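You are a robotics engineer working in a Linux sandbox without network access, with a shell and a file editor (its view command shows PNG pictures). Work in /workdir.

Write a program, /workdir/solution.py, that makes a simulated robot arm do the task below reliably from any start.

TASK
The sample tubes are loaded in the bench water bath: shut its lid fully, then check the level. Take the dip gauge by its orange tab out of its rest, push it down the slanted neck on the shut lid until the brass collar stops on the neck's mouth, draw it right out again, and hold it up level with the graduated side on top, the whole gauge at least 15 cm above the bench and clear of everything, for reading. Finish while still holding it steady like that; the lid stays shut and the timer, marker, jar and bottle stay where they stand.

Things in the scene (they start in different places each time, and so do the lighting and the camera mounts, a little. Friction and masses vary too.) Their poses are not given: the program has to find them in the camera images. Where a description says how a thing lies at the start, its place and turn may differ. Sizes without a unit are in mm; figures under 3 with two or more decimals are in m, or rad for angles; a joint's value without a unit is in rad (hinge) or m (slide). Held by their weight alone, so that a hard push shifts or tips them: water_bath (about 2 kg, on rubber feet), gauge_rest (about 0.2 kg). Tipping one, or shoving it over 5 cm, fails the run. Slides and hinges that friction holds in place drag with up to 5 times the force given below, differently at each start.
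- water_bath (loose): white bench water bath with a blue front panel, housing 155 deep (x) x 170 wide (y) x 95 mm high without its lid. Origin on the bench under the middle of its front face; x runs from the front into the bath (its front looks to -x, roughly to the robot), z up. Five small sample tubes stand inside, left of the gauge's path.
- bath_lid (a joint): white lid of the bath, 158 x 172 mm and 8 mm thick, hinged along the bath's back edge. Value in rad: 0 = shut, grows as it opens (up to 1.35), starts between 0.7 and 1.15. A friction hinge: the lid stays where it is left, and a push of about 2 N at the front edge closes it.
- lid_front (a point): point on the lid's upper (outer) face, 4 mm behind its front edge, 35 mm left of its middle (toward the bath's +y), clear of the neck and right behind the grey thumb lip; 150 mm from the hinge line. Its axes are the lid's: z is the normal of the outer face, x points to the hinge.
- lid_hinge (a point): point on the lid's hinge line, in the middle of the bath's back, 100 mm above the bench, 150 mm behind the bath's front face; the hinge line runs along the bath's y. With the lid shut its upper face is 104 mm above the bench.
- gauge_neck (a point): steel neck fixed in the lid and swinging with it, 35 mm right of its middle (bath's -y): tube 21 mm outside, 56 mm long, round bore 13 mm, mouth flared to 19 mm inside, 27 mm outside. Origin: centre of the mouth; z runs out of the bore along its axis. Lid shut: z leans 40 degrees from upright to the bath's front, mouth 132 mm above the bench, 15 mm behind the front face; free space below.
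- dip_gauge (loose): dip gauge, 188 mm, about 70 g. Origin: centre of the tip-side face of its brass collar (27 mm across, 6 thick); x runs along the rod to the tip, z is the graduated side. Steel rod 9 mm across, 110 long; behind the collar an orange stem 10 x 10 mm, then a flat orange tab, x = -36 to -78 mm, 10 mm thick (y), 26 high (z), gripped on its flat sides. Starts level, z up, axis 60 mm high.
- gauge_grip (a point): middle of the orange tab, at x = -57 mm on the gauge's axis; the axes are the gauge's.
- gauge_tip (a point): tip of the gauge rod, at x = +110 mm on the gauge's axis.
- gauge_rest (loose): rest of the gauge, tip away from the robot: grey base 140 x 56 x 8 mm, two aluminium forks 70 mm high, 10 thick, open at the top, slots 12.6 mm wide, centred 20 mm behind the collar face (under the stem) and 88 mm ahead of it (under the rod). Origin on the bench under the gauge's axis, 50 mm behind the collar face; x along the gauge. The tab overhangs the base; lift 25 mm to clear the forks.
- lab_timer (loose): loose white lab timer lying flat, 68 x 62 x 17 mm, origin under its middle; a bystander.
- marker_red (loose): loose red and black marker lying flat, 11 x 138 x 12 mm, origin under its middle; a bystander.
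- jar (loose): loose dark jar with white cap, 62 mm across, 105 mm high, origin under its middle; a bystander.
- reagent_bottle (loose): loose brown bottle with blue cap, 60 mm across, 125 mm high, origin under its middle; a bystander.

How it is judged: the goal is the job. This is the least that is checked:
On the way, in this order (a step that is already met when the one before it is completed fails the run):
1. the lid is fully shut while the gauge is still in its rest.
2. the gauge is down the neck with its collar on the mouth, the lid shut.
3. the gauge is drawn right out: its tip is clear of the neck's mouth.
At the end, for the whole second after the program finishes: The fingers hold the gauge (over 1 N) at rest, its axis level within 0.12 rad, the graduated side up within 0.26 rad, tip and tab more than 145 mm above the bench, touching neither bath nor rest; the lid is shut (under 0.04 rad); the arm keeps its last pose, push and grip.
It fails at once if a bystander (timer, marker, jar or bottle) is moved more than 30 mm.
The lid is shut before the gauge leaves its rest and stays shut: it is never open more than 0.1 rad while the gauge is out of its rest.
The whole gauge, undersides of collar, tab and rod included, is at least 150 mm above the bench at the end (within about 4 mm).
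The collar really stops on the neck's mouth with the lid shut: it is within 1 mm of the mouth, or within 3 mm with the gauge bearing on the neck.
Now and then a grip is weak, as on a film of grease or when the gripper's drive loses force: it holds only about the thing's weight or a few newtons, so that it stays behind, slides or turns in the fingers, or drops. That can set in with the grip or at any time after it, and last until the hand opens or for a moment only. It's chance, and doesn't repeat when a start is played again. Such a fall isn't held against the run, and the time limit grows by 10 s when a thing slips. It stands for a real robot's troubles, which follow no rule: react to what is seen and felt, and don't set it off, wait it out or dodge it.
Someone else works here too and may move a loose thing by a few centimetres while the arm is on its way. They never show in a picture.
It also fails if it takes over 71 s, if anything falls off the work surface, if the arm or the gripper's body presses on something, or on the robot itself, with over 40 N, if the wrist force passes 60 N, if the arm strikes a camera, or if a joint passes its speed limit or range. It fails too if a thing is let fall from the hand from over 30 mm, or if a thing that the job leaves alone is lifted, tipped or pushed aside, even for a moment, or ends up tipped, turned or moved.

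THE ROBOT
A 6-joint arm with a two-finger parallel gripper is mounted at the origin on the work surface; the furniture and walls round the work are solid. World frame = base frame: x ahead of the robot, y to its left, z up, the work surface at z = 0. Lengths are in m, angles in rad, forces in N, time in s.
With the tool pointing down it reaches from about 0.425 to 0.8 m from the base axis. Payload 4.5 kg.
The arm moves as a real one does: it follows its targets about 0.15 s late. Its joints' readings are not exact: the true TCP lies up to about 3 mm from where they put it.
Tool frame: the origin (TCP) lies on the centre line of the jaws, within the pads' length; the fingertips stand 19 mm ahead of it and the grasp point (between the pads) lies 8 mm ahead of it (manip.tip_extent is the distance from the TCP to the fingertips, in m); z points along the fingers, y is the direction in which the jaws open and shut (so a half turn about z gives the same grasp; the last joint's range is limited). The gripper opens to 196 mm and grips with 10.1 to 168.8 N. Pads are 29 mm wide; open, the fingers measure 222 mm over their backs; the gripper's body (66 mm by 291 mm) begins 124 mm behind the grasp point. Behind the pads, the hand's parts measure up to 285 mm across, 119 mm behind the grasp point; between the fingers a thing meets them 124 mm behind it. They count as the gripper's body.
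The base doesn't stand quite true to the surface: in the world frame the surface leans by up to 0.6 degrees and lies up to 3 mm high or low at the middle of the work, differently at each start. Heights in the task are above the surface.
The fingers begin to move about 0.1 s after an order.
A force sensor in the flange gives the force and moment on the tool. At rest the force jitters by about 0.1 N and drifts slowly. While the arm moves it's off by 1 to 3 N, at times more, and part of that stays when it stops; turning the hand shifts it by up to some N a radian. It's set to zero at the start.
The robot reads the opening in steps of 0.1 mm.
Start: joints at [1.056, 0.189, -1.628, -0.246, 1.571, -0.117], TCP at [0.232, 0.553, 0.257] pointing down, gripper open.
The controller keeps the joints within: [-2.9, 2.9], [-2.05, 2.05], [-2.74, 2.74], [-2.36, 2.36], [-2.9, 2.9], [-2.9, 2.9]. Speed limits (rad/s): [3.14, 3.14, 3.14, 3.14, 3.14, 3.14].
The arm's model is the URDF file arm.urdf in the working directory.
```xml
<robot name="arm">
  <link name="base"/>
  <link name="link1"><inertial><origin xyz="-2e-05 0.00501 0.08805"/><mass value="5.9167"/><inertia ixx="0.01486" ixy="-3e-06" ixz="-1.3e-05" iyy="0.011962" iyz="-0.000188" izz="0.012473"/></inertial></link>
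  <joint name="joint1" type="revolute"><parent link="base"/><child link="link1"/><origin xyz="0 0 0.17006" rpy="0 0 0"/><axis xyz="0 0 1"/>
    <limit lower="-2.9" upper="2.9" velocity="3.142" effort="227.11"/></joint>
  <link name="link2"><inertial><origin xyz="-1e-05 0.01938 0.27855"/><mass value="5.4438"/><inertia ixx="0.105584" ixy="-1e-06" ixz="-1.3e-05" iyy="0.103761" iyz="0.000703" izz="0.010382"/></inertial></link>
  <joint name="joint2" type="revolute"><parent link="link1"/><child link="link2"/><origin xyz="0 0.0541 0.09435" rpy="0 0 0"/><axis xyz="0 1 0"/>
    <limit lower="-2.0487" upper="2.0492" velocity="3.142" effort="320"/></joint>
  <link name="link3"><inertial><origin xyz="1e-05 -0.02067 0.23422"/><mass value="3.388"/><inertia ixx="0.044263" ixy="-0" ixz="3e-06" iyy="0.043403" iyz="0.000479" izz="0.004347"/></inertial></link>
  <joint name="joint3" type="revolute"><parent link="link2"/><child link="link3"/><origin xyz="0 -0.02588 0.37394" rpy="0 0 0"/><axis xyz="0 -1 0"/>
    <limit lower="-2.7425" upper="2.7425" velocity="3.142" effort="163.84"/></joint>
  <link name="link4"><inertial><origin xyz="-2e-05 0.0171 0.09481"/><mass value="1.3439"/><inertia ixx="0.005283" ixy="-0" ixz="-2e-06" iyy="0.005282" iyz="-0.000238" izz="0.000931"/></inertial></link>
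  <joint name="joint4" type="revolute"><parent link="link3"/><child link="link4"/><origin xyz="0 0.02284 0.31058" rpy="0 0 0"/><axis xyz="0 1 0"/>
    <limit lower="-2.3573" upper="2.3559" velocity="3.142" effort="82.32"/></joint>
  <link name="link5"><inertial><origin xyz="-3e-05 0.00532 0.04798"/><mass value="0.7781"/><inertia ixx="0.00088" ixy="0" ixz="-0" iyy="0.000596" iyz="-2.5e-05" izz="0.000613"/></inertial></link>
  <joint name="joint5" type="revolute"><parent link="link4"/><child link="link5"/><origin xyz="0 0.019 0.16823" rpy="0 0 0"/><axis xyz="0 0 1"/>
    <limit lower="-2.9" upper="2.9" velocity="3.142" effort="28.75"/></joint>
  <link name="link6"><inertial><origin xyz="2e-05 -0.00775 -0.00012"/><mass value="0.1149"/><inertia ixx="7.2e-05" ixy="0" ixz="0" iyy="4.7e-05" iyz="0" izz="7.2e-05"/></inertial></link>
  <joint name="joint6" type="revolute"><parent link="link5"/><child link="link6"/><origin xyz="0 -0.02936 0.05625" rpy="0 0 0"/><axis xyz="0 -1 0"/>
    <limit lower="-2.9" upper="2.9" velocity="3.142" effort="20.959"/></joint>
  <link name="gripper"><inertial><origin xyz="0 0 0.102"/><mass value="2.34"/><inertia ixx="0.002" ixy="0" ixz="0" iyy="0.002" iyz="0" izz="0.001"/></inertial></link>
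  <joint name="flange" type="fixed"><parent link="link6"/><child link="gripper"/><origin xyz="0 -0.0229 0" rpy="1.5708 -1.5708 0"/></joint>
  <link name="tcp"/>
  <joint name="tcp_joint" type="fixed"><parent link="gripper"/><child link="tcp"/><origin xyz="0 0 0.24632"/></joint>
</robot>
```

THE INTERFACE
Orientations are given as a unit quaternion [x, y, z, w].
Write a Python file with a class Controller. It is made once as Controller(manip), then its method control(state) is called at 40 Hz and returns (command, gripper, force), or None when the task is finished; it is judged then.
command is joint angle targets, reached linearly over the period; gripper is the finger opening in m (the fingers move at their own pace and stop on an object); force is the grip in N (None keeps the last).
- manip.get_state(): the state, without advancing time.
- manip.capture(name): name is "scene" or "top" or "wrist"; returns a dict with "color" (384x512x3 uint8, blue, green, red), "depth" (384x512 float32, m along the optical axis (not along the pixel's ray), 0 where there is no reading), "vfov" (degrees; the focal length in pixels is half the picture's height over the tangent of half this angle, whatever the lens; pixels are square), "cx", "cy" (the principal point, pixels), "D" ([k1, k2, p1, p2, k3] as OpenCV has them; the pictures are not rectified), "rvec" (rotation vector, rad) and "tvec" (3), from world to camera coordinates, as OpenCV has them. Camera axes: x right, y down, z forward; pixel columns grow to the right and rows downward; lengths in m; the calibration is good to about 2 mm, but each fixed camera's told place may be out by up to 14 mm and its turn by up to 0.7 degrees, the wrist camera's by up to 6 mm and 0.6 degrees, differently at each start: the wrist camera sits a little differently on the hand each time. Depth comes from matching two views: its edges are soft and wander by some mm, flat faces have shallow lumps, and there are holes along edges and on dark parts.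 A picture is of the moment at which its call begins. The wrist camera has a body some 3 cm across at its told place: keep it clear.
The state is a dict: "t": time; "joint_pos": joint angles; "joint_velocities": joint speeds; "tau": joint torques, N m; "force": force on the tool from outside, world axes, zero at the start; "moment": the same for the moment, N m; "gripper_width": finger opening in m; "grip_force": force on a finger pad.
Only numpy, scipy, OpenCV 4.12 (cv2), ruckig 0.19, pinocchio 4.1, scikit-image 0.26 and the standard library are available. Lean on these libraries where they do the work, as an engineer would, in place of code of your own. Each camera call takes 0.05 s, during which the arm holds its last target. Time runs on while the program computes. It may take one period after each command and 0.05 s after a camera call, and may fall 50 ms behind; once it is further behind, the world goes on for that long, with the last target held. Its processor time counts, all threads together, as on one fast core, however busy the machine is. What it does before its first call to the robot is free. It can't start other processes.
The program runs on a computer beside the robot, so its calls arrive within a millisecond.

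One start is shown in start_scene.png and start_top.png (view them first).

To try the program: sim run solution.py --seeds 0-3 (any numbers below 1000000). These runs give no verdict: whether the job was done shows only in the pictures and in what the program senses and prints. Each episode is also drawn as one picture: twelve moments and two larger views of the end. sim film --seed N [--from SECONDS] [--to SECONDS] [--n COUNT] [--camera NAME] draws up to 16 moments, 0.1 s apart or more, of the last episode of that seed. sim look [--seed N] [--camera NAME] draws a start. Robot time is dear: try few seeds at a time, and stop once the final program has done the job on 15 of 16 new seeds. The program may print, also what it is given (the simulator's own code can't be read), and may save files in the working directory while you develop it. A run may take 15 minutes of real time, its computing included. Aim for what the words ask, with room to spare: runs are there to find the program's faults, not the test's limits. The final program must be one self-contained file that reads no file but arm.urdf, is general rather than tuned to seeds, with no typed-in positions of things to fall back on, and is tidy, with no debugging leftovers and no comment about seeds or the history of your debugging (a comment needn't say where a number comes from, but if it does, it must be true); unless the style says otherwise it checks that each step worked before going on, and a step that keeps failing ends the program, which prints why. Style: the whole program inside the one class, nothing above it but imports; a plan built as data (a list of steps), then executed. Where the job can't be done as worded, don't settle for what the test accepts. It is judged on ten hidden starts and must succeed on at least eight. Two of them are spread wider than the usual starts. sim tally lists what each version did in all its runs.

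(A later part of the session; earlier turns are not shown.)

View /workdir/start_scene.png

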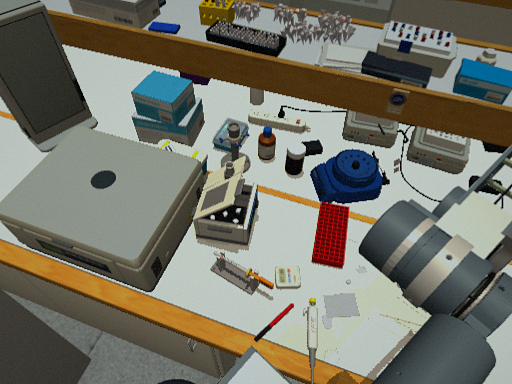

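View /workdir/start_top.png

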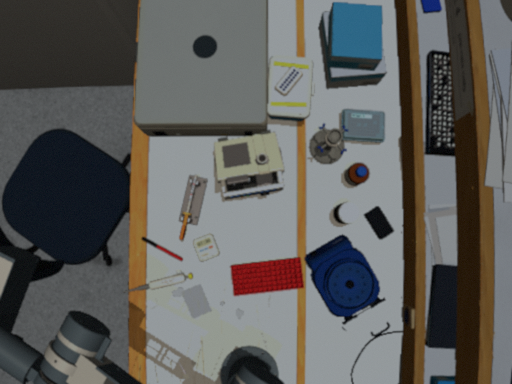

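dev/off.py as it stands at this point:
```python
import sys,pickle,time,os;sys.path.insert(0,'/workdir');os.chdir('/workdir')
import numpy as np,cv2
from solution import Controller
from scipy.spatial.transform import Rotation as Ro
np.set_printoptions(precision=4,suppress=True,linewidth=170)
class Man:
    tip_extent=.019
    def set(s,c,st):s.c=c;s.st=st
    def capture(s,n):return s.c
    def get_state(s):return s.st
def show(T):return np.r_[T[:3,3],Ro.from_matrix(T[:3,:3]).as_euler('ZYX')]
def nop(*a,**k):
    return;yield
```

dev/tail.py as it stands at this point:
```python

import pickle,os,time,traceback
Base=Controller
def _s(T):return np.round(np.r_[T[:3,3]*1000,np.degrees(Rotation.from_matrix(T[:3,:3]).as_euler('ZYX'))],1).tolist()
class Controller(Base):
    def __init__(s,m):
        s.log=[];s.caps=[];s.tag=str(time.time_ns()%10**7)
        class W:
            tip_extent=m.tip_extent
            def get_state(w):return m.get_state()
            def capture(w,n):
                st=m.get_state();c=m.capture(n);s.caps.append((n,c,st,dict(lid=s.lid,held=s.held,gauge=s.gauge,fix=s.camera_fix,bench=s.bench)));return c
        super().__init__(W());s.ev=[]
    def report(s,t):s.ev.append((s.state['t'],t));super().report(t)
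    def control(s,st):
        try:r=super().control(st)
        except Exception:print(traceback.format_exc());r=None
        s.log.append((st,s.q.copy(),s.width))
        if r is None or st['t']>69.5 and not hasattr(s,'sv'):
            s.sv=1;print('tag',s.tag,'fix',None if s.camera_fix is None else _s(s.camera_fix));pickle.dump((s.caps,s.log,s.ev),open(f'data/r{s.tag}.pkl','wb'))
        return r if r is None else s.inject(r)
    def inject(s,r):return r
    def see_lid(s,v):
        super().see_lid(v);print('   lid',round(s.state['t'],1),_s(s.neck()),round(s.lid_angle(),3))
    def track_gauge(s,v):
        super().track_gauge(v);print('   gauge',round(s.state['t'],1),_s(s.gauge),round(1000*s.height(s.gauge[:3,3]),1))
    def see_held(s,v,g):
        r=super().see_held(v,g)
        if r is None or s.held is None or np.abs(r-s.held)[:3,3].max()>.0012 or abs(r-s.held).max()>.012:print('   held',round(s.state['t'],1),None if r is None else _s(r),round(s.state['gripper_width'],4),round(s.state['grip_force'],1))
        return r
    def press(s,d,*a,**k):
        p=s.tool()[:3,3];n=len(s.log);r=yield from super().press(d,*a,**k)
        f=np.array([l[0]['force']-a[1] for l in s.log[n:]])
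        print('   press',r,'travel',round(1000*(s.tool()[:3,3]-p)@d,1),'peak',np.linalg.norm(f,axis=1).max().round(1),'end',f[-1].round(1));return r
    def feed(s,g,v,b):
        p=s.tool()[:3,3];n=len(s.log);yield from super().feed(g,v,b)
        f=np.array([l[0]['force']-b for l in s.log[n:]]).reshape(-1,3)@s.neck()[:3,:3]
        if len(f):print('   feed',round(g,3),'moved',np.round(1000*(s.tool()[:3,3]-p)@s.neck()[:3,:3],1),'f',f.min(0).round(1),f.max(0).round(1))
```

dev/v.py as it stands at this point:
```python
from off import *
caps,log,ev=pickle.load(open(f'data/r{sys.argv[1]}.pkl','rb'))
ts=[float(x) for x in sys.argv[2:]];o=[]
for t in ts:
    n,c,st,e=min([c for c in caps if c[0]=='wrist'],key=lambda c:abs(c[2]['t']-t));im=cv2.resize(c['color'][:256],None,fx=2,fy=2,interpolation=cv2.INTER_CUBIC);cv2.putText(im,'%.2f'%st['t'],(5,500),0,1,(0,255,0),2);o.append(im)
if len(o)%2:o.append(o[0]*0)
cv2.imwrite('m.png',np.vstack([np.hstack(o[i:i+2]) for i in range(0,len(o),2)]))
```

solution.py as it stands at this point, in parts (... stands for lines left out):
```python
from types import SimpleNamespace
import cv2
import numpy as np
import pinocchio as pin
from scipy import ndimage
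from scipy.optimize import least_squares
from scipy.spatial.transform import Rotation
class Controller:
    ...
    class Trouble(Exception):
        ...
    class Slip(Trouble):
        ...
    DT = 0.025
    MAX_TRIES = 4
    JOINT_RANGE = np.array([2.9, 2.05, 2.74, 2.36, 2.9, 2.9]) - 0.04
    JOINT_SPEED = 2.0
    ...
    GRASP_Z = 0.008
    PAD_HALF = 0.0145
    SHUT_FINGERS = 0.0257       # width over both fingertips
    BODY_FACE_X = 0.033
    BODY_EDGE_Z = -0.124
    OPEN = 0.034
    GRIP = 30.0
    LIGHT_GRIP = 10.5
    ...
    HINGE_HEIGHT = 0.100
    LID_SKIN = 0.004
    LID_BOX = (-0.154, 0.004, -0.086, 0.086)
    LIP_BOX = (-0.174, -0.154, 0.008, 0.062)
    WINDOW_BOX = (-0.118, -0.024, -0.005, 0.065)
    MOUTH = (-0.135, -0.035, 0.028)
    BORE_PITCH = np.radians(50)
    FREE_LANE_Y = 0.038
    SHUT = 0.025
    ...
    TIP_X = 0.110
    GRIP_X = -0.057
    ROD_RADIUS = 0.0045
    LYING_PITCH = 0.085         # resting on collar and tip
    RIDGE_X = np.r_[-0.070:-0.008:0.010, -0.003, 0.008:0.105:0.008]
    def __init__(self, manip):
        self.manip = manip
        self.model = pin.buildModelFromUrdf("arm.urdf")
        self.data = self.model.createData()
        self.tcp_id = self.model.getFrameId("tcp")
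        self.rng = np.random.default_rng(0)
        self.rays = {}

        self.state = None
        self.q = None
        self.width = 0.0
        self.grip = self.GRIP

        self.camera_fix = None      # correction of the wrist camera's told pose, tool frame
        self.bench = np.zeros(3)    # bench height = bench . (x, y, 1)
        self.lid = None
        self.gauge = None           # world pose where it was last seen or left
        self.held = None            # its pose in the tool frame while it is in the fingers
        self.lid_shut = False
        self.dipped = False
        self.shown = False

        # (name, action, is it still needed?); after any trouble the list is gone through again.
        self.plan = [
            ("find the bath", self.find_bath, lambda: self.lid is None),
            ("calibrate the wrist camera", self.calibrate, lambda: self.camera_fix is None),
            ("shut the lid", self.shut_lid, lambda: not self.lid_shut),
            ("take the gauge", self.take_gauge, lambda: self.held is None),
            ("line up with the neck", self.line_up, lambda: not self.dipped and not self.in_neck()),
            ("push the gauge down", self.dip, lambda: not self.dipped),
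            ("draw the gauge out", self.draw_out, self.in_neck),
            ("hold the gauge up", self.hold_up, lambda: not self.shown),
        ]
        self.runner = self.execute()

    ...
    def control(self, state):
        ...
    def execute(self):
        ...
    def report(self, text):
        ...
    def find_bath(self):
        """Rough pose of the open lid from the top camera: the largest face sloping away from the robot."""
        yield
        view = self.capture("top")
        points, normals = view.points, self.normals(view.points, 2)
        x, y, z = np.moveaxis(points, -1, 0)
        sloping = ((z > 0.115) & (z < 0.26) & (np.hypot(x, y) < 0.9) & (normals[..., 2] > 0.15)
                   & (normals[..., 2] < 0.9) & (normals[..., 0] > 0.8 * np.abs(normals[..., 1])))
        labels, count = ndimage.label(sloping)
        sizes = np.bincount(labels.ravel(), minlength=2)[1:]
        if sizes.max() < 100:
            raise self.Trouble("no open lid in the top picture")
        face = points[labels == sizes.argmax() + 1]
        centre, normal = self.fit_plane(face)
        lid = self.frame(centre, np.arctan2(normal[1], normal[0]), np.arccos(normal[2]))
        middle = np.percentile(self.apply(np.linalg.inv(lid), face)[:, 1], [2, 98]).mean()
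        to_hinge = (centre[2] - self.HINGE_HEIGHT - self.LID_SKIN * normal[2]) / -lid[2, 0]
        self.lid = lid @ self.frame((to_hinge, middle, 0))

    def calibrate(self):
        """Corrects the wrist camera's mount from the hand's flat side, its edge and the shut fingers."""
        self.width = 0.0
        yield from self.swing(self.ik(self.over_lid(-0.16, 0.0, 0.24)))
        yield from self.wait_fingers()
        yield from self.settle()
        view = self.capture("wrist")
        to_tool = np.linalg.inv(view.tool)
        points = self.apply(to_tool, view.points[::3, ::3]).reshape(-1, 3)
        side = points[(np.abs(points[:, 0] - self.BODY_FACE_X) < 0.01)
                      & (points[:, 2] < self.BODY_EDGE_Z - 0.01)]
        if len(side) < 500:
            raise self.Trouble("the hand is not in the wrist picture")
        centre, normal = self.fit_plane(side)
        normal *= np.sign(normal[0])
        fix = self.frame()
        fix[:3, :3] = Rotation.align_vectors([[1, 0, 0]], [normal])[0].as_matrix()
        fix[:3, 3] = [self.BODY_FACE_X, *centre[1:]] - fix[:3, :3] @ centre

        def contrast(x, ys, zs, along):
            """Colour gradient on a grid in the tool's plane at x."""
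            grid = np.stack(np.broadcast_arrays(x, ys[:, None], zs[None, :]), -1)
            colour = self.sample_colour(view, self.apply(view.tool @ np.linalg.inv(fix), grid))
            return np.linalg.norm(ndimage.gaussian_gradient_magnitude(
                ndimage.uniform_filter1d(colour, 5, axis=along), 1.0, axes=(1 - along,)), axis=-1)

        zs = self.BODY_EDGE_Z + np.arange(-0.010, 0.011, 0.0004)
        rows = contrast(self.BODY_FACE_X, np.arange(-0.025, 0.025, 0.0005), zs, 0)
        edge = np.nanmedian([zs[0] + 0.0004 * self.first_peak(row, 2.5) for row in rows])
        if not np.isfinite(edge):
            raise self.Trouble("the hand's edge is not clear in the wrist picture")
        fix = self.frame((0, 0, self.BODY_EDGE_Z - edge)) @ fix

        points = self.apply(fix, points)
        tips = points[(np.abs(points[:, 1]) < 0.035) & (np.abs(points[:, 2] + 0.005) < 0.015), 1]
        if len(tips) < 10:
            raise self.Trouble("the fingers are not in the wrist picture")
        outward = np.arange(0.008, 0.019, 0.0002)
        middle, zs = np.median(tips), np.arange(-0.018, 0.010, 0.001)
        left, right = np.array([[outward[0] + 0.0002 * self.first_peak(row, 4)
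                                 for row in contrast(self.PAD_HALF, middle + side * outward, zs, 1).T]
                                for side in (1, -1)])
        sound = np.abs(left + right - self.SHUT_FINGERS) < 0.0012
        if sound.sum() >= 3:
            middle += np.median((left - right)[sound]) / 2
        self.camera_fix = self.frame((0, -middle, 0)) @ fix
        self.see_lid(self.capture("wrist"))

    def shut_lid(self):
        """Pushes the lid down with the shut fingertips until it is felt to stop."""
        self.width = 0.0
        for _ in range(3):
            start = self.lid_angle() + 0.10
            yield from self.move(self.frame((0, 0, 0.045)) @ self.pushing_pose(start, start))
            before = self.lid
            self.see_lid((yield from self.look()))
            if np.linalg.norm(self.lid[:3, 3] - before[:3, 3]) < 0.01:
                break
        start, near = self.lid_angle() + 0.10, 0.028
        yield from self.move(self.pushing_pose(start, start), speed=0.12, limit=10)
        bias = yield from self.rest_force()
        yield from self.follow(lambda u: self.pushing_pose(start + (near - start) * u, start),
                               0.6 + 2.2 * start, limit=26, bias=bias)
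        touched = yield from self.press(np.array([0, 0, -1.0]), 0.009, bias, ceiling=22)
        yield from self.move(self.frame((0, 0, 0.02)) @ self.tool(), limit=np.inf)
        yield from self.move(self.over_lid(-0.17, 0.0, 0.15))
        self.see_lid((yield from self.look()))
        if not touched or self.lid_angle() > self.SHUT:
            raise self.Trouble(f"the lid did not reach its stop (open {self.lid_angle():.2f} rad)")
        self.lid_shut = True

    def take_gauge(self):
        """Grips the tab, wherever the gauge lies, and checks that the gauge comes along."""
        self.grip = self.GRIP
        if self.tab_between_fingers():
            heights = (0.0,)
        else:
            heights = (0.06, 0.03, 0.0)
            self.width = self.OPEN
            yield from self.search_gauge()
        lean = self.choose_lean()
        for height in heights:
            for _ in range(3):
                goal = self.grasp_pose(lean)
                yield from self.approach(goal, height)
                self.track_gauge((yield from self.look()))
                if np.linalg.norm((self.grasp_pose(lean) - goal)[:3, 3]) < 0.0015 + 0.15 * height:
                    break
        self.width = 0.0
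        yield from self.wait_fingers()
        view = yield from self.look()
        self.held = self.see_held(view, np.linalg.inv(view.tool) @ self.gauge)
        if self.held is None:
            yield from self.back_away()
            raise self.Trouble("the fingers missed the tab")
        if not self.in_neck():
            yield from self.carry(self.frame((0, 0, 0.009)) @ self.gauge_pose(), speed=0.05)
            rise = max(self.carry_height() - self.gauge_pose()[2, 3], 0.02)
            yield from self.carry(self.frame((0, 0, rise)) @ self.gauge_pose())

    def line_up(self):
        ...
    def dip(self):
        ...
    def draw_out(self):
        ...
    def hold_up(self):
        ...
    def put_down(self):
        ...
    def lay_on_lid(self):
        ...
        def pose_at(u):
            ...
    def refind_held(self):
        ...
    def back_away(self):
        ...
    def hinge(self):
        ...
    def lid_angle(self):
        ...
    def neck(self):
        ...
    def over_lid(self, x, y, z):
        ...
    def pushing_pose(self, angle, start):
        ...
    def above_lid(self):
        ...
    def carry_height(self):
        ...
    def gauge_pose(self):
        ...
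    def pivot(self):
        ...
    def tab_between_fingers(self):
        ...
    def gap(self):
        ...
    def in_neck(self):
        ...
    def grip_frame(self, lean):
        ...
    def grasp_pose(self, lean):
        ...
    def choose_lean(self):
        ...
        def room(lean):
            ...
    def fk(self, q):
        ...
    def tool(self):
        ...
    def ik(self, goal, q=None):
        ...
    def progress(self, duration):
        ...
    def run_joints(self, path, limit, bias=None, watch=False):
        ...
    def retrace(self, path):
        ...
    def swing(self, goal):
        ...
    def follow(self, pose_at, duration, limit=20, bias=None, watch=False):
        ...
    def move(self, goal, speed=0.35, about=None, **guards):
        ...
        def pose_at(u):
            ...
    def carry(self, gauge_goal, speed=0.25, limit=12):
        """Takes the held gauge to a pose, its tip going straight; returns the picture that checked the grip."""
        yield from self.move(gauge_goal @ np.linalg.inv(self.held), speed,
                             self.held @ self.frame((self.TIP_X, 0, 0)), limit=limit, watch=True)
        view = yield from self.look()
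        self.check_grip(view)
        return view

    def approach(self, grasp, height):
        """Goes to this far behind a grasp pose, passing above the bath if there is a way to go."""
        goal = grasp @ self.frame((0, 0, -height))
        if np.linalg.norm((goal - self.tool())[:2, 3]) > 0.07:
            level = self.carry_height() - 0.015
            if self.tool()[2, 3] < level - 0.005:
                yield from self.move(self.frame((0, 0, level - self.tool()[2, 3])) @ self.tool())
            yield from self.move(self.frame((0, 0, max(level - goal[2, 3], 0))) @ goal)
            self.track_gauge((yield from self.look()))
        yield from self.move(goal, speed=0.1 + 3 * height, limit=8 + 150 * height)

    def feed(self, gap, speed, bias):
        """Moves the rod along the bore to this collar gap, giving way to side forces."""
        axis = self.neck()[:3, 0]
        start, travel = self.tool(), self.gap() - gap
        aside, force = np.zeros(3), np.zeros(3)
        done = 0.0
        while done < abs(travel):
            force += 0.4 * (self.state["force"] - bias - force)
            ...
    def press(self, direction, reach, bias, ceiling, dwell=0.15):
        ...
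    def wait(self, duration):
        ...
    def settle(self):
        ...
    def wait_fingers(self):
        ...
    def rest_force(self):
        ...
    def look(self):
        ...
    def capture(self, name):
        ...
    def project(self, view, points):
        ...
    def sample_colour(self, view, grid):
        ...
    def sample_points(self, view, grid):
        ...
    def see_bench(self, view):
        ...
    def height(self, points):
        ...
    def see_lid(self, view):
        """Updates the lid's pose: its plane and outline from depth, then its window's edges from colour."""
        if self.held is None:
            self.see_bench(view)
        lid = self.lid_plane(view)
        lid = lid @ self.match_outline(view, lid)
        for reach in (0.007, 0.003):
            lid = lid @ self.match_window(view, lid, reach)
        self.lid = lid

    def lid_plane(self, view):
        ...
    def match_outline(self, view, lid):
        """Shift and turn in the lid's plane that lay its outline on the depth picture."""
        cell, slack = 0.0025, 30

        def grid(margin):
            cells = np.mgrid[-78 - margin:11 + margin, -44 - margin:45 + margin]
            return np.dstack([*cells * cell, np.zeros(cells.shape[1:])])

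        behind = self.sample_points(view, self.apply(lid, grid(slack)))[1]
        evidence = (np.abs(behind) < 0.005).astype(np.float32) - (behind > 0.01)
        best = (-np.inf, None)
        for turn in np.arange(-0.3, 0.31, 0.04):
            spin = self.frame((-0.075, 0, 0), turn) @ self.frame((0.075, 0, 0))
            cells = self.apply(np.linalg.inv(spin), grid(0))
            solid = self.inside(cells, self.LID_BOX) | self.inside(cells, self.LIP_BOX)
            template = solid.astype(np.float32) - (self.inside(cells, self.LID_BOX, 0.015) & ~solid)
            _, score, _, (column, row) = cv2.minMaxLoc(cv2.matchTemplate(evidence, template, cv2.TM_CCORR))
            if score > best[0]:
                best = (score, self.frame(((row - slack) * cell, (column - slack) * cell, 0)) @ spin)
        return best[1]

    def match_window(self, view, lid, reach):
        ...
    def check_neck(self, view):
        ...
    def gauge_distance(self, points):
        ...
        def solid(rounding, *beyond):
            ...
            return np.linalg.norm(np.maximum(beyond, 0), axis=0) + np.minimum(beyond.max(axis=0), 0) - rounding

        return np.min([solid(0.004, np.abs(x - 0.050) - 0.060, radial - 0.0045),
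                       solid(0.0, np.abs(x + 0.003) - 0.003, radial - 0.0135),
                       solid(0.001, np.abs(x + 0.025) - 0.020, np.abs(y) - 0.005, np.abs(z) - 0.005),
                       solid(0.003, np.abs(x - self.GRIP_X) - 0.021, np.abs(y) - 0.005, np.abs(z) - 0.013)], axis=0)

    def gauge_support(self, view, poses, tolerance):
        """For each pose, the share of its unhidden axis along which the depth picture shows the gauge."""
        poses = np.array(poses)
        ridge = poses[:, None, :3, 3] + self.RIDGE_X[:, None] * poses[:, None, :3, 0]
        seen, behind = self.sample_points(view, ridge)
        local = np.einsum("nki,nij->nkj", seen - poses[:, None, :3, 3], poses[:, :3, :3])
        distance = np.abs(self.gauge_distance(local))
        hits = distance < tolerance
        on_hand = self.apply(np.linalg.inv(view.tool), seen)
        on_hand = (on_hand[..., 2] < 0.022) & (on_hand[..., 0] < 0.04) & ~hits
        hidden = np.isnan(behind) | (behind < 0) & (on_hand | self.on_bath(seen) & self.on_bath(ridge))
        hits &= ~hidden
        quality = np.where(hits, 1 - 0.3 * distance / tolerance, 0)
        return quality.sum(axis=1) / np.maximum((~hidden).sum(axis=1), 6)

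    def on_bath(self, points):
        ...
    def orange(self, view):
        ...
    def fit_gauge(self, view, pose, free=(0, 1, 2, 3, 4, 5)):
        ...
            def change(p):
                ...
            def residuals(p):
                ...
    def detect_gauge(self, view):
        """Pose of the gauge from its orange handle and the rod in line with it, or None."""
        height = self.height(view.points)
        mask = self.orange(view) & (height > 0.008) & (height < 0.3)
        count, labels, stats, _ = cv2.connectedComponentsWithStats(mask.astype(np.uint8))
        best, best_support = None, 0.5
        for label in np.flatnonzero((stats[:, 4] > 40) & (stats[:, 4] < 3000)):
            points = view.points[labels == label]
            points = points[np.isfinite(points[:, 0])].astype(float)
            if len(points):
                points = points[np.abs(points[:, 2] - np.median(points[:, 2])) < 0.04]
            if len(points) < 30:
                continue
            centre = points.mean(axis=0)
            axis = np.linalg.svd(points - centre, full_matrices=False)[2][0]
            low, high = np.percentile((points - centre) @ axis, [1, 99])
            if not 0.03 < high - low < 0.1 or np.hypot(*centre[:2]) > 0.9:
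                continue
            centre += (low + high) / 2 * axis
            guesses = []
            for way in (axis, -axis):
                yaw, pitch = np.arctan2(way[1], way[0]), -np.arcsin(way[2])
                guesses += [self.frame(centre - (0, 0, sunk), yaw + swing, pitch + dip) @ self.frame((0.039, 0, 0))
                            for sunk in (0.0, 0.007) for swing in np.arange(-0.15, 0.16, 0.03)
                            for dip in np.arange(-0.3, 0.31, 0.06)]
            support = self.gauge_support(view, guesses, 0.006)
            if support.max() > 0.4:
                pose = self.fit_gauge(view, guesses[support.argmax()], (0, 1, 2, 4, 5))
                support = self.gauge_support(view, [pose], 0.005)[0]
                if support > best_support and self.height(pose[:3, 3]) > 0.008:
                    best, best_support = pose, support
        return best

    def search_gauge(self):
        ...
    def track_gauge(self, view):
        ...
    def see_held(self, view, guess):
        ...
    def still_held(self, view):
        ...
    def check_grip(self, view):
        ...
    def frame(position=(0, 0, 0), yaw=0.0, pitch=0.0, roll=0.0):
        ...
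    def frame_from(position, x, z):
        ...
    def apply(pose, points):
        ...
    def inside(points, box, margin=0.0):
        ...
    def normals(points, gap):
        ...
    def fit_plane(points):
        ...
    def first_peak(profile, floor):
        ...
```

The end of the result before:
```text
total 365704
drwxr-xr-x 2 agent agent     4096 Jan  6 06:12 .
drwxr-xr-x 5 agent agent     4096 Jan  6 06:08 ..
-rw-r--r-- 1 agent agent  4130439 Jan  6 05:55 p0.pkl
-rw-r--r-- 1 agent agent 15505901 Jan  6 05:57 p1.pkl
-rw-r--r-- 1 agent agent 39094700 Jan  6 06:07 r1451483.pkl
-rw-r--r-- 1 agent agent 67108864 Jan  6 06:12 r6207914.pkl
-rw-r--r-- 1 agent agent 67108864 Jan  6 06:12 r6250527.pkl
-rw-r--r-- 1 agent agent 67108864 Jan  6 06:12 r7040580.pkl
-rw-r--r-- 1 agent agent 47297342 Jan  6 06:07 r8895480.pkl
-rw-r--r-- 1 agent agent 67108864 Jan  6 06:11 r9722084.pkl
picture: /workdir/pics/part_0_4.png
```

```bash
cd /workdir; cat > dev/fixp.py <<'E'
import pickle,sys
for t in sys.argv[1:]:
    u=pickle._Unpickler(open(f'data/r{t}.pkl','rb'))
    try:u.load()
    except Exception as e:pass
    caps=[v for v in u.memo.values() if isinstance(v,tuple) and len(v)==4 and isinstance(v[0],str) and v[0] in('top','wrist')]
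    pickle.dump((caps,[],[]),open(f'data/r{t}.pkl','wb'));print(len(caps))
E
python3 dev/fixp.py 6207914 6250527 7040580 9722084
cat > dev/l.py <<'E'
from off import *
for tag in sys.argv[1:]:
  caps,log,ev=pickle.load(open(f'data/r{tag}.pkl','rb'));m=Man();c=Controller(m)
  for x in caps:
    if x[3]['held'] is None and x[3]['fix'] is not None:
        m.set(x[1],x[2]);c.state=x[2];c.q=x[2]['joint_pos'];e=x[3];c.lid=e['lid'];c.bench=e['bench'];c.camera_fix=e['fix']
        v=c.capture('wrist');t=time.time();g=c.detect_gauge(v);print(tag,round(x[2]['t'],2),None if g is None else (show(g),c.gauge_support(v,[g],.005)),round(time.time()-t,3))
E
python3 dev/l.py 6207914 6250527 7040580 9722084; python3 dev/v.py 6207914 9.4 9.6 14.6 15.4;mv m.png m2.png; python3 dev/v.py 9722084 3.8 4.3
```

View /workdir/m2.png

View /workdir/m.png

```text
48
48
48
48
6207914 1.88 (array([ 0.5317, -0.0167,  0.0616,  0.4039,  0.0001,  0.0005]), array([0.8981])) 0.061
6207914 3.05 None 0.004
6207914 9.39 (array([ 0.4657, -0.0432,  0.0701, -2.7841, -0.0228, -0.0008]), array([0.8941])) 0.05
6207914 9.65 (array([ 0.4688, -0.0422,  0.0691, -2.7681,  0.0374,  0.0004]), array([0.7841])) 0.05
6207914 14.55 (array([ 0.5335, -0.0174,  0.0628,  0.357 ,  0.0019, -0.    ]), array([0.9403])) 0.106
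6207914 15.38 (array([ 0.5336, -0.0177,  0.0629,  0.3592,  0.0016,  0.0003]), array([0.9589])) 0.128
6207914 21.07 (array([ 0.5347, -0.0194,  0.0638,  0.3901,  0.0016, -0.    ]), array([0.9619])) 0.098
6207914 22.0 (array([ 0.5346, -0.0195,  0.0636,  0.3955,  0.0025,  0.    ]), array([0.9656])) 0.039
6207914 22.73 (array([ 0.5347, -0.0194,  0.0634,  0.391 ,  0.0003, -0.0001]), array([0.9702])) 0.045
6207914 23.62 (array([ 0.5346, -0.0192,  0.0633,  0.396 , -0.0004,  0.0001]), array([0.977])) 0.046
6207914 24.15 (array([ 0.5347, -0.0189,  0.0633,  0.3909,  0.0004, -0.    ]), array([0.9665])) 0.047
6207914 24.7 (array([ 0.4765, -0.04  ,  0.0778, -2.8301, -0.4354, -0.0016]), array([0.7988])) 0.071
6250527 1.82 (array([ 0.6068, -0.0445,  0.058 , -0.2019, -0.0083,  0.0002]), array([0.8387])) 0.048
6250527 2.84 (array([ 0.5272, -0.0287,  0.0657,  2.9464, -0.086 ,  0.016 ]), array([0.782])) 0.069
6250527 9.36 (array([ 0.6059, -0.0441,  0.0589, -0.2142, -0.0066,  0.0016]), array([0.854])) 0.049
6250527 9.56 (array([ 0.6062, -0.0443,  0.0589, -0.2152, -0.0118, -0.0009]), array([0.858])) 0.045
6250527 11.21 (array([ 0.6089, -0.0438,  0.0591, -0.2256, -0.0046, -0.    ]), array([0.9601])) 0.103
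6250527 12.11 (array([ 0.6086, -0.0442,  0.0592, -0.2013, -0.0039,  0.    ]), array([0.963])) 0.107
6250527 12.78 (array([ 0.6086, -0.0443,  0.0593, -0.1999, -0.0054,  0.0002]), array([0.9558])) 0.102
6250527 13.66 (array([ 0.6087, -0.0442,  0.0592, -0.1995, -0.0055, -0.    ]), array([0.9723])) 0.094
6250527 14.21 (array([ 0.6085, -0.0445,  0.0592, -0.1971, -0.0052, -0.    ]), array([0.9581])) 0.049
7040580 1.82 (array([ 0.5257, -0.0871,  0.0585, -0.4836, -0.0036,  0.    ]), array([0.9422])) 0.077
7040580 2.82 None 0.061
7040580 9.54 (array([ 0.5262, -0.0867,  0.0585, -0.4898,  0.0011,  0.0002]), array([0.8993])) 0.05
7040580 9.74 (array([ 0.5258, -0.0869,  0.0587, -0.4889, -0.0025,  0.0015]), array([0.8354])) 0.051
7040580 11.52 (array([ 0.5285, -0.0897,  0.0596, -0.4807,  0.001 , -0.    ]), array([0.9557])) 0.105
7040580 12.42 (array([ 0.5285, -0.0897,  0.0593, -0.477 ,  0.0013, -0.    ]), array([0.9519])) 0.047
7040580 13.14 (array([ 0.5283, -0.0899,  0.0591, -0.4784,  0.0009, -0.0001]), array([0.9579])) 0.046
7040580 14.02 (array([ 0.5285, -0.0901,  0.0588, -0.4792, -0.0019, -0.    ]), array([0.975])) 0.052
7040580 14.57 (array([ 0.4775, -0.0693,  0.0716,  2.8009, -0.3948,  0.0156]), array([0.7107])) 0.05
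9722084 2.78 (array([ 0.489 ,  0.1856,  0.06  , -0.0792, -0.0168,  0.0004]), array([0.943])) 0.106
9722084 3.93 (array([0.4378, 0.2053, 0.0321, 2.6622, 0.8129, 0.0621]), array([0.8841])) 0.101
9722084 4.33 (array([0.4508, 0.1896, 0.0568, 3.0021, 0.1354, 0.0103]), array([0.8526])) 0.104
9722084 5.01 (array([ 0.4161,  0.1912,  0.0477,  3.062 ,  0.0858, -0.0116]), array([0.5913])) 0.086
9722084 11.53 (array([ 0.4929,  0.1846,  0.0601, -0.0864, -0.0172,  0.0006]), array([0.9534])) 0.163
9722084 11.73 (array([ 0.4914,  0.1845,  0.0601, -0.0804, -0.0176, -0.0007]), array([0.9631])) 0.117
9722084 13.38 (array([ 0.4902,  0.1834,  0.0585, -0.0639, -0.0113, -0.0002]), array([0.9707])) 0.043
9722084 14.25 (array([ 0.4908,  0.1841,  0.0584, -0.0803, -0.0131,  0.    ]), array([0.9631])) 0.041
9722084 15.0 (array([ 0.491 ,  0.1828,  0.0584, -0.0671, -0.0125, -0.0002]), array([0.96])) 0.047
9722084 15.9 (array([ 0.4906,  0.1828,  0.0582, -0.0698, -0.014 , -0.0002]), array([0.9647])) 0.044
9722084 16.45 (array([ 0.4907,  0.1829,  0.0584, -0.0612, -0.0138, -0.0002]), array([0.9678])) 0.047
```

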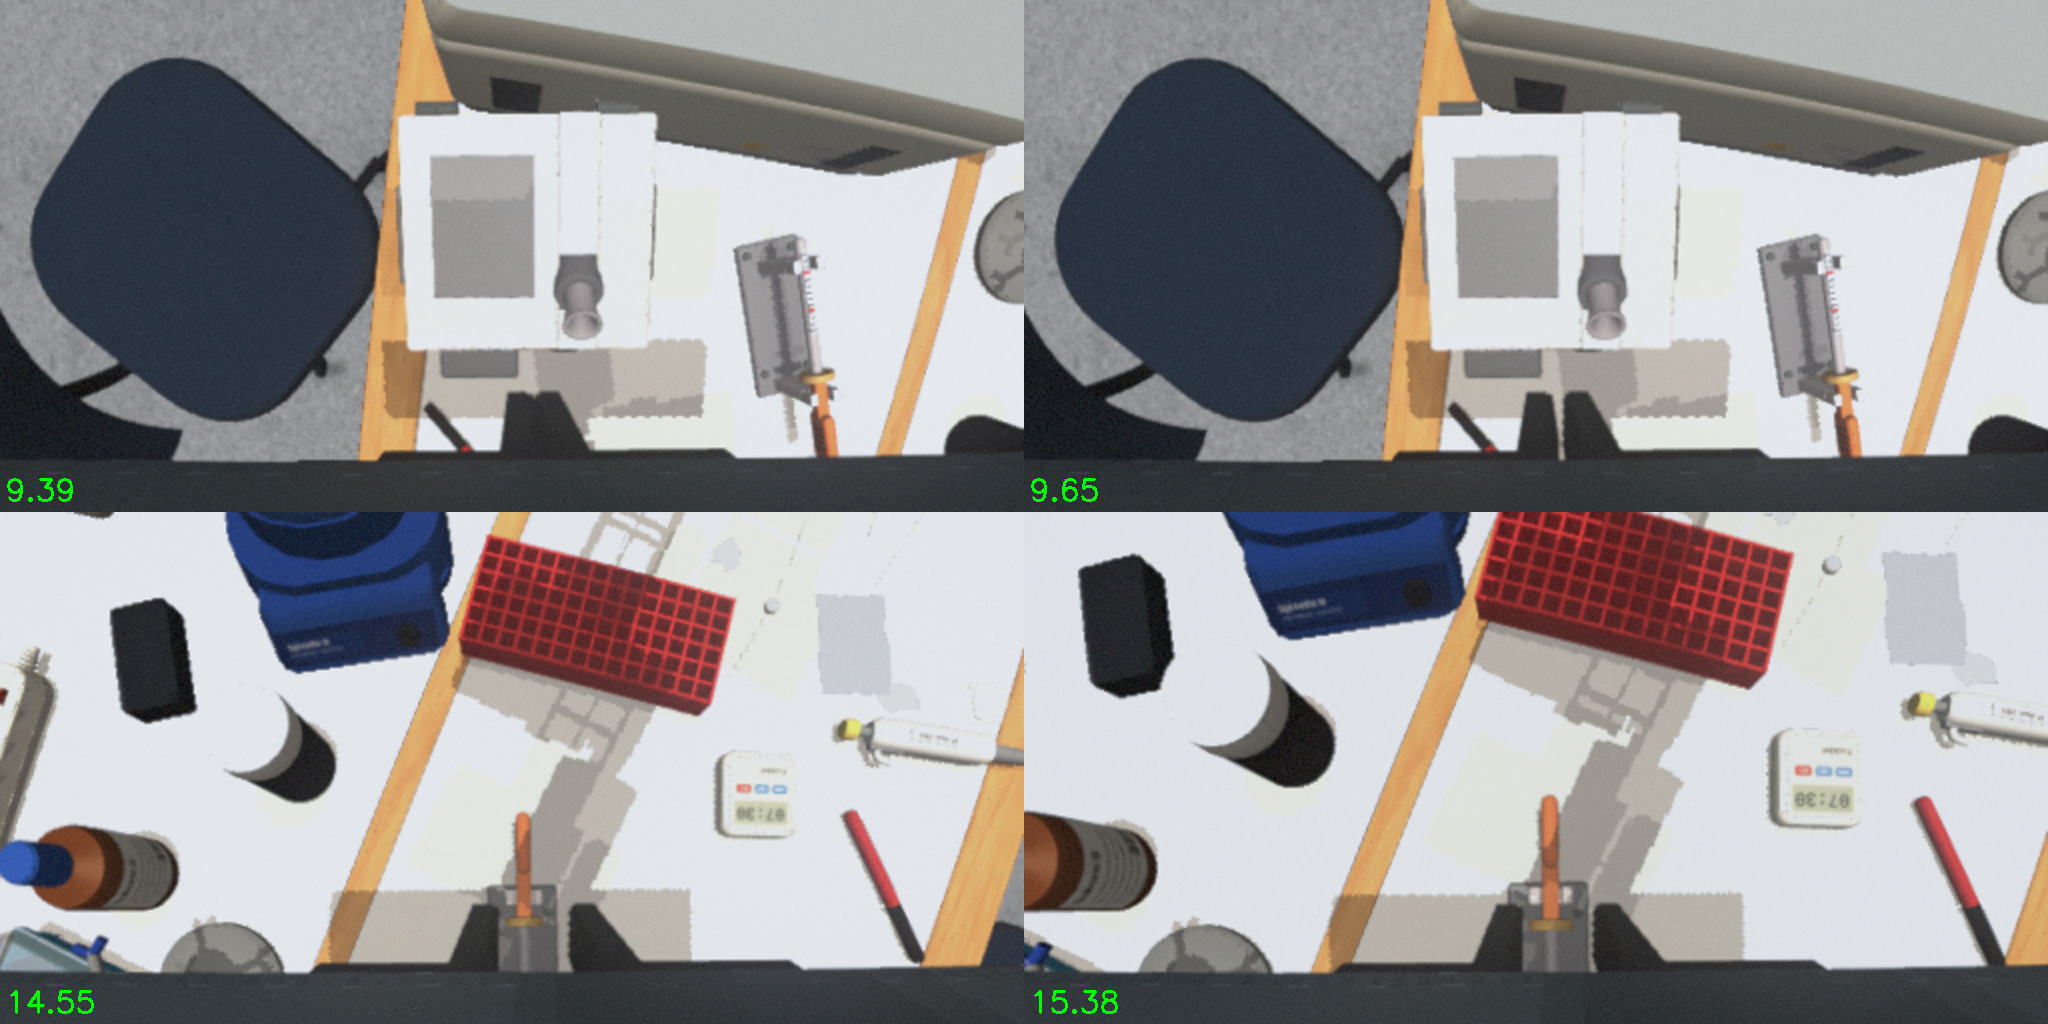

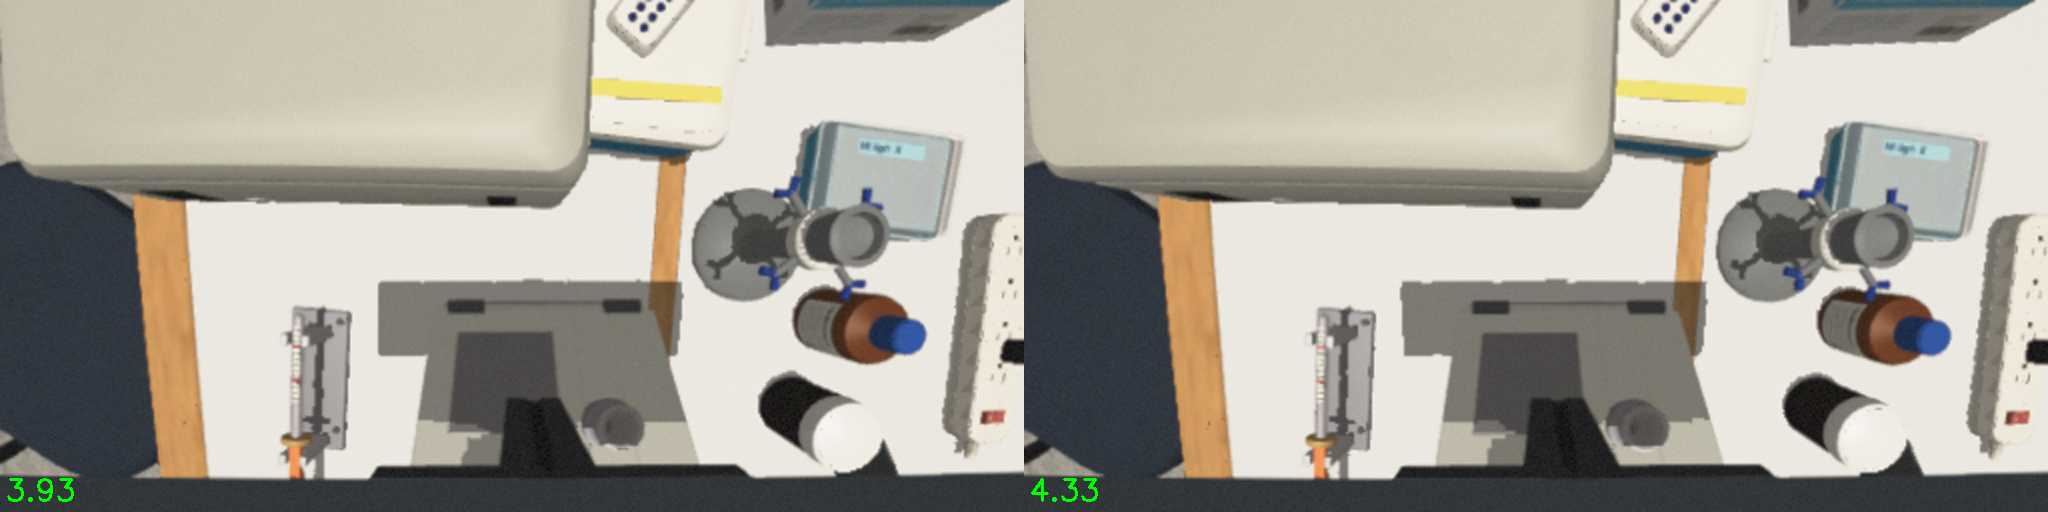

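```bash
cd /workdir; cat > dev/ed.py <<'E'
s=open('/workdir/solution.py').read()
def rep(a,b):
    global s
    assert s.count(a)==1,(s.count(a),a)
    s=s.replace(a,b)
def between(a,b,new):
    global s
    assert s.count(a)==1,(s.count(a),a)
    i=s.index(a);j=s.index(b,i);s=s[:i]+new+s[j:]
def save():open('/workdir/solution.py','w').write(s)
E
cd dev; python3 - <<'E'
from ed import *
rep('''        for reach in (0.007, 0.003):
            lid = lid @ self.match_window(view, lid, reach)
        self.lid = lid
''','''        if lid[2, 2] < 0.9:
            lid = self.on_hinge(lid)
        else:
            for reach in (0.007, 0.003):
                lid = lid @ self.match_window(view, lid, reach)
        self.lid = lid

    def on_hinge(self, lid):
        """Slides an open lid's frame along its slope to the hinge's height."""
        above = self.height(self.apply(lid, [0, 0, -self.LID_SKIN])) - self.HINGE_HEIGHT
        return lid @ self.frame((-above / lid[2, 0], 0, 0))
''')
between("        to_hinge = (centre[2]","\n    def calibrate","        self.lid = self.on_hinge(lid @ self.frame((0, middle, 0)))\n")
rep("        for turn in np.arange(-0.3, 0.31, 0.04):","        for turn in (0.0,) if lid[2, 2] < 0.9 else np.arange(-0.32, 0.33, 0.04):")
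rep('"""Updates the lid\'s pose: its plane and outline from depth, then its window\'s edges from colour."""','"""Updates the lid\'s pose: plane and outline from depth, then, once it is down, its window from colour."""')
rep("self.over_lid(-0.17, 0.0, 0.15)","self.over_lid(-0.2, 0.0, 0.17)")
rep("def gauge_support(self, view, poses, tolerance):","def gauge_support(self, view, poses, tolerance, least=6):")
rep('''axis along which the depth picture shows the gauge."""''','''axis along which the depth picture shows the gauge.

        The share is taken of no fewer than 'least' samples.
        """''')
rep("sum(axis=1), 6)","sum(axis=1), least)")
between("            centre += (low + high) / 2 * axis","        return best\n",'''            guesses = []
            for way, front, back in ((axis, high, low), (-axis, -low, -high)):
                yaw, pitch = np.arctan2(way[1], way[0]), -np.arcsin(way[2])
                for collar in {round(front, 2), round(back + 0.076, 2)}:
                    guesses += [self.frame(centre - (0, 0, 0.005), yaw + swing, pitch + dip) @ self.frame((collar, 0, 0))
                                for swing in np.arange(-0.15, 0.16, 0.03) for dip in np.arange(-0.3, 0.31, 0.06)]
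            least = 8 if self.on_bath(centre - 0.06 * axis * np.sign(axis[2])) else len(self.RIDGE_X)
            support = self.gauge_support(view, guesses, 0.007, least)
            if support.max() > 0.4:
                pose = self.fit_gauge(view, guesses[support.argmax()], (0, 1, 2, 4, 5))
                support = self.gauge_support(view, [pose], 0.005, least)[0]
                if support > best_support and self.height(pose[:3, 3]) > 0.008:
                    best, best_support = pose, support
''')
between("        lean = self.choose_lean()\n        for height in heights","        self.width = 0.0\n        yield from self.wait_fingers()\n        view = yield from self.look()\n        self.held",'''        lean = self.choose_lean()
        for height in heights:
            for _ in range(4):
                grasp = self.grasp_pose(lean)
                arrived = yield from self.approach(grasp, height)
                self.track_gauge((yield from self.look()))
                if arrived and np.linalg.norm((self.grasp_pose(lean) - grasp)[:3, 3]) < 0.0015 + 0.15 * height:
                    break
            else:
                raise self.Trouble("the gauge does not stay put")
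''')
between("    def approach(","    def feed(",'''    def approach(self, grasp, height):
        """Goes to this far behind a grasp pose; from afar it only goes above it, and returns False."""
        goal = grasp @ self.frame((0, 0, -height))
        offset = np.linalg.inv(self.tool()) @ goal
        if np.linalg.norm(offset[:2, 3]) < 0.06 and offset[0, 0] > 0.9:
            yield from self.move(goal, speed=0.1 + 3 * height, limit=8 + 150 * height)
            return True
        level = self.carry_height() - 0.015
        if self.tool()[2, 3] < level - 0.005:
            yield from self.move(self.frame((0, 0, level - self.tool()[2, 3])) @ self.tool())
        yield from self.move(goal @ self.frame((0, 0, min((level - goal[2, 3]) / goal[2, 2], 0))))
        return False

''')
save()
E
cd ..; python3 - <<'E'
s=open('dev/tail.py').read()
s=s.replace("pickle.dump((s.caps,s.log,s.ev)","pickle.dump(([_z(c) for c in s.caps[:3]+s.caps[3:][-110:]],s.log,s.ev)")
s=s.replace("class Controller(Base):","""def _z(x):
    c=dict(x[1]);c['color']=cv2.imencode('.png',c['color'])[1] if x[3]['fix'] is None else cv2.imencode('.jpg',c['color'],[1,97])[1];c['depth']=cv2.imencode('.png',np.uint16(np.clip(c['depth'],0,6)*1e4))[1];return (x[0],c,x[2],x[3])
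class Controller(Base):""")
s=s.replace("st['t']>69.5","st['t']>70.5")
s=s.replace("if len(f):print","if len(f) and abs(f).max()>1.9:print")
open('dev/tail.py','w').write(s)
s=open('dev/off.py').read()
s+='''
def load(tag):
    caps,log,ev=pickle.load(open(f'data/r{tag}.pkl','rb'))
    for x in caps:
        c=x[1]
        if c['color'].ndim<3:c['color']=cv2.imdecode(c['color'],1);c['depth']=np.float32(cv2.imdecode(c['depth'],-1))/1e4
    return caps,log,ev
'''
open('dev/off.py','w').write(s)
E
sed -i "s/pickle.load(open(f'data\/r{tag}.pkl','rb'))/load(tag)/" dev/k.py dev/l.py; sed -i "s/pickle.load(open(f'data\/r{sys.argv\[1\]}.pkl','rb'))/load(sys.argv[1])/" dev/v.py
python3 dev/l.py 6207914 6250527 7040580 9722084 | cut -c1-120
```

```text
6207914 1.88 (array([ 0.5315, -0.0169,  0.0616,  0.4029,  0.0003,  0.0003]), array([0.8955])) 0.107
6207914 3.05 None 0.005
6207914 9.39 (array([ 0.5313, -0.0175,  0.0618,  0.3783,  0.004 ,  0.0005]), array([0.9466])) 0.071
6207914 9.65 (array([ 0.5305, -0.0151,  0.0627,  0.4268, -0.0251, -0.0005]), array([0.7226])) 0.083
6207914 14.55 None 0.076
6207914 15.38 None 0.059
6207914 21.07 (array([ 0.5346, -0.0194,  0.0638,  0.3901,  0.0016, -0.    ]), array([0.9619])) 0.065
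6207914 22.0 (array([ 0.5346, -0.0195,  0.0636,  0.3955,  0.0025,  0.    ]), array([0.9656])) 0.043
6207914 22.73 (array([ 0.5347, -0.0193,  0.0635,  0.3905,  0.0009, -0.    ]), array([0.9706])) 0.04
6207914 23.62 (array([ 0.5347, -0.0192,  0.0633,  0.3962, -0.0007,  0.0001]), array([0.9779])) 0.054
6207914 24.15 (array([ 0.5348, -0.0192,  0.0633,  0.3962, -0.0007, -0.0004]), array([0.9724])) 0.046
6207914 24.7 (array([ 0.5344, -0.0191,  0.0633,  0.4055, -0.0004,  0.0001]), array([0.9558])) 0.05
6250527 1.82 (array([ 0.6068, -0.0446,  0.058 , -0.2034, -0.0086, -0.0007]), array([0.8407])) 0.044
6250527 2.84 (array([ 0.6053, -0.0448,  0.0586, -0.2061, -0.0089, -0.0007]), array([0.7937])) 0.042
6250527 9.36 (array([ 0.6068, -0.0415,  0.0596, -0.1616, -0.0234, -0.0011]), array([0.6304])) 0.05
6250527 9.56 (array([ 0.6063, -0.0443,  0.0588, -0.2148, -0.0114, -0.0001]), array([0.8579])) 0.045
6250527 11.21 (array([ 0.6089, -0.0438,  0.0591, -0.2256, -0.0046, -0.    ]), array([0.9601])) 0.117
6250527 12.11 (array([ 0.6086, -0.0442,  0.0592, -0.2013, -0.0039,  0.    ]), array([0.963])) 0.105
6250527 12.78 (array([ 0.6086, -0.0443,  0.0593, -0.1998, -0.0054, -0.    ]), array([0.9558])) 0.105
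6250527 13.66 (array([ 0.6087, -0.0441,  0.0592, -0.2009, -0.0059,  0.0001]), array([0.9703])) 0.057
6250527 14.21 (array([ 0.6084, -0.0441,  0.0593, -0.2003, -0.005 ,  0.0007]), array([0.9695])) 0.053
7040580 1.82 (array([ 0.5274, -0.0847,  0.0593, -0.4368, -0.0247, -0.0009]), array([0.6002])) 0.053
7040580 2.82 (array([ 0.5121, -0.103 ,  0.0404, -1.4844,  0.6421, -0.0643]), array([0.6021])) 0.062
7040580 9.54 (array([ 0.5271, -0.0837,  0.0594, -0.4403, -0.0223, -0.0009]), array([0.6108])) 0.044
7040580 9.74 (array([ 0.5258, -0.0869,  0.0587, -0.4883, -0.0025, -0.    ]), array([0.8373])) 0.055
7040580 11.52 (array([ 0.5285, -0.0896,  0.0596, -0.4823,  0.001 , -0.0002]), array([0.9583])) 0.07
7040580 12.42 (array([ 0.5285, -0.0897,  0.0593, -0.4771,  0.0013,  0.0007]), array([0.9518])) 0.051
7040580 13.14 (array([ 0.5284, -0.0898,  0.0591, -0.4794,  0.0008,  0.0002]), array([0.9578])) 0.055
7040580 14.02 (array([ 0.5344, -0.0933,  0.0588, -0.4771, -0.0006,  0.0002]), array([0.854])) 0.063
7040580 14.57 (array([ 0.5283, -0.09  ,  0.059 , -0.4801,  0.0012, -0.0007]), array([0.9705])) 0.054
9722084 2.78 (array([ 0.4892,  0.1855,  0.0599, -0.0815, -0.0155,  0.0001]), array([0.944])) 0.102
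9722084 3.93 (array([ 0.6593, -0.3106,  0.0638, -0.3612,  0.1685, -0.0062]), array([0.6352])) 0.097
9722084 4.33 (array([ 0.5826, -0.288 ,  0.086 ,  2.989 , -0.194 , -0.0051]), array([0.6001])) 0.07
9722084 5.01 (array([ 0.4913,  0.1862,  0.0597, -0.082 , -0.0067,  0.0003]), array([0.9465])) 0.098
9722084 11.53 (array([ 0.493 ,  0.1846,  0.0601, -0.0863, -0.0173,  0.0006]), array([0.9527])) 0.158
9722084 11.73 (array([ 0.4913,  0.1845,  0.0601, -0.0809, -0.0175,  0.0003]), array([0.956])) 0.111
9722084 13.38 (array([ 0.4904,  0.1833,  0.0585, -0.0638, -0.0114, -0.0005]), array([0.9681])) 0.048
9722084 14.25 (array([ 0.4907,  0.1839,  0.0584, -0.0776, -0.0132, -0.    ]), array([0.9641])) 0.039
9722084 15.0 (array([ 0.491 ,  0.1828,  0.0584, -0.067 , -0.0124, -0.0002]), array([0.96])) 0.047
9722084 15.9 (array([ 0.4906,  0.1827,  0.0583, -0.0664, -0.013 , -0.0002]), array([0.963])) 0.048
9722084 16.45 (array([ 0.4907,  0.1829,  0.0583, -0.0609, -0.0139,  0.0001]), array([0.9677])) 0.051
```

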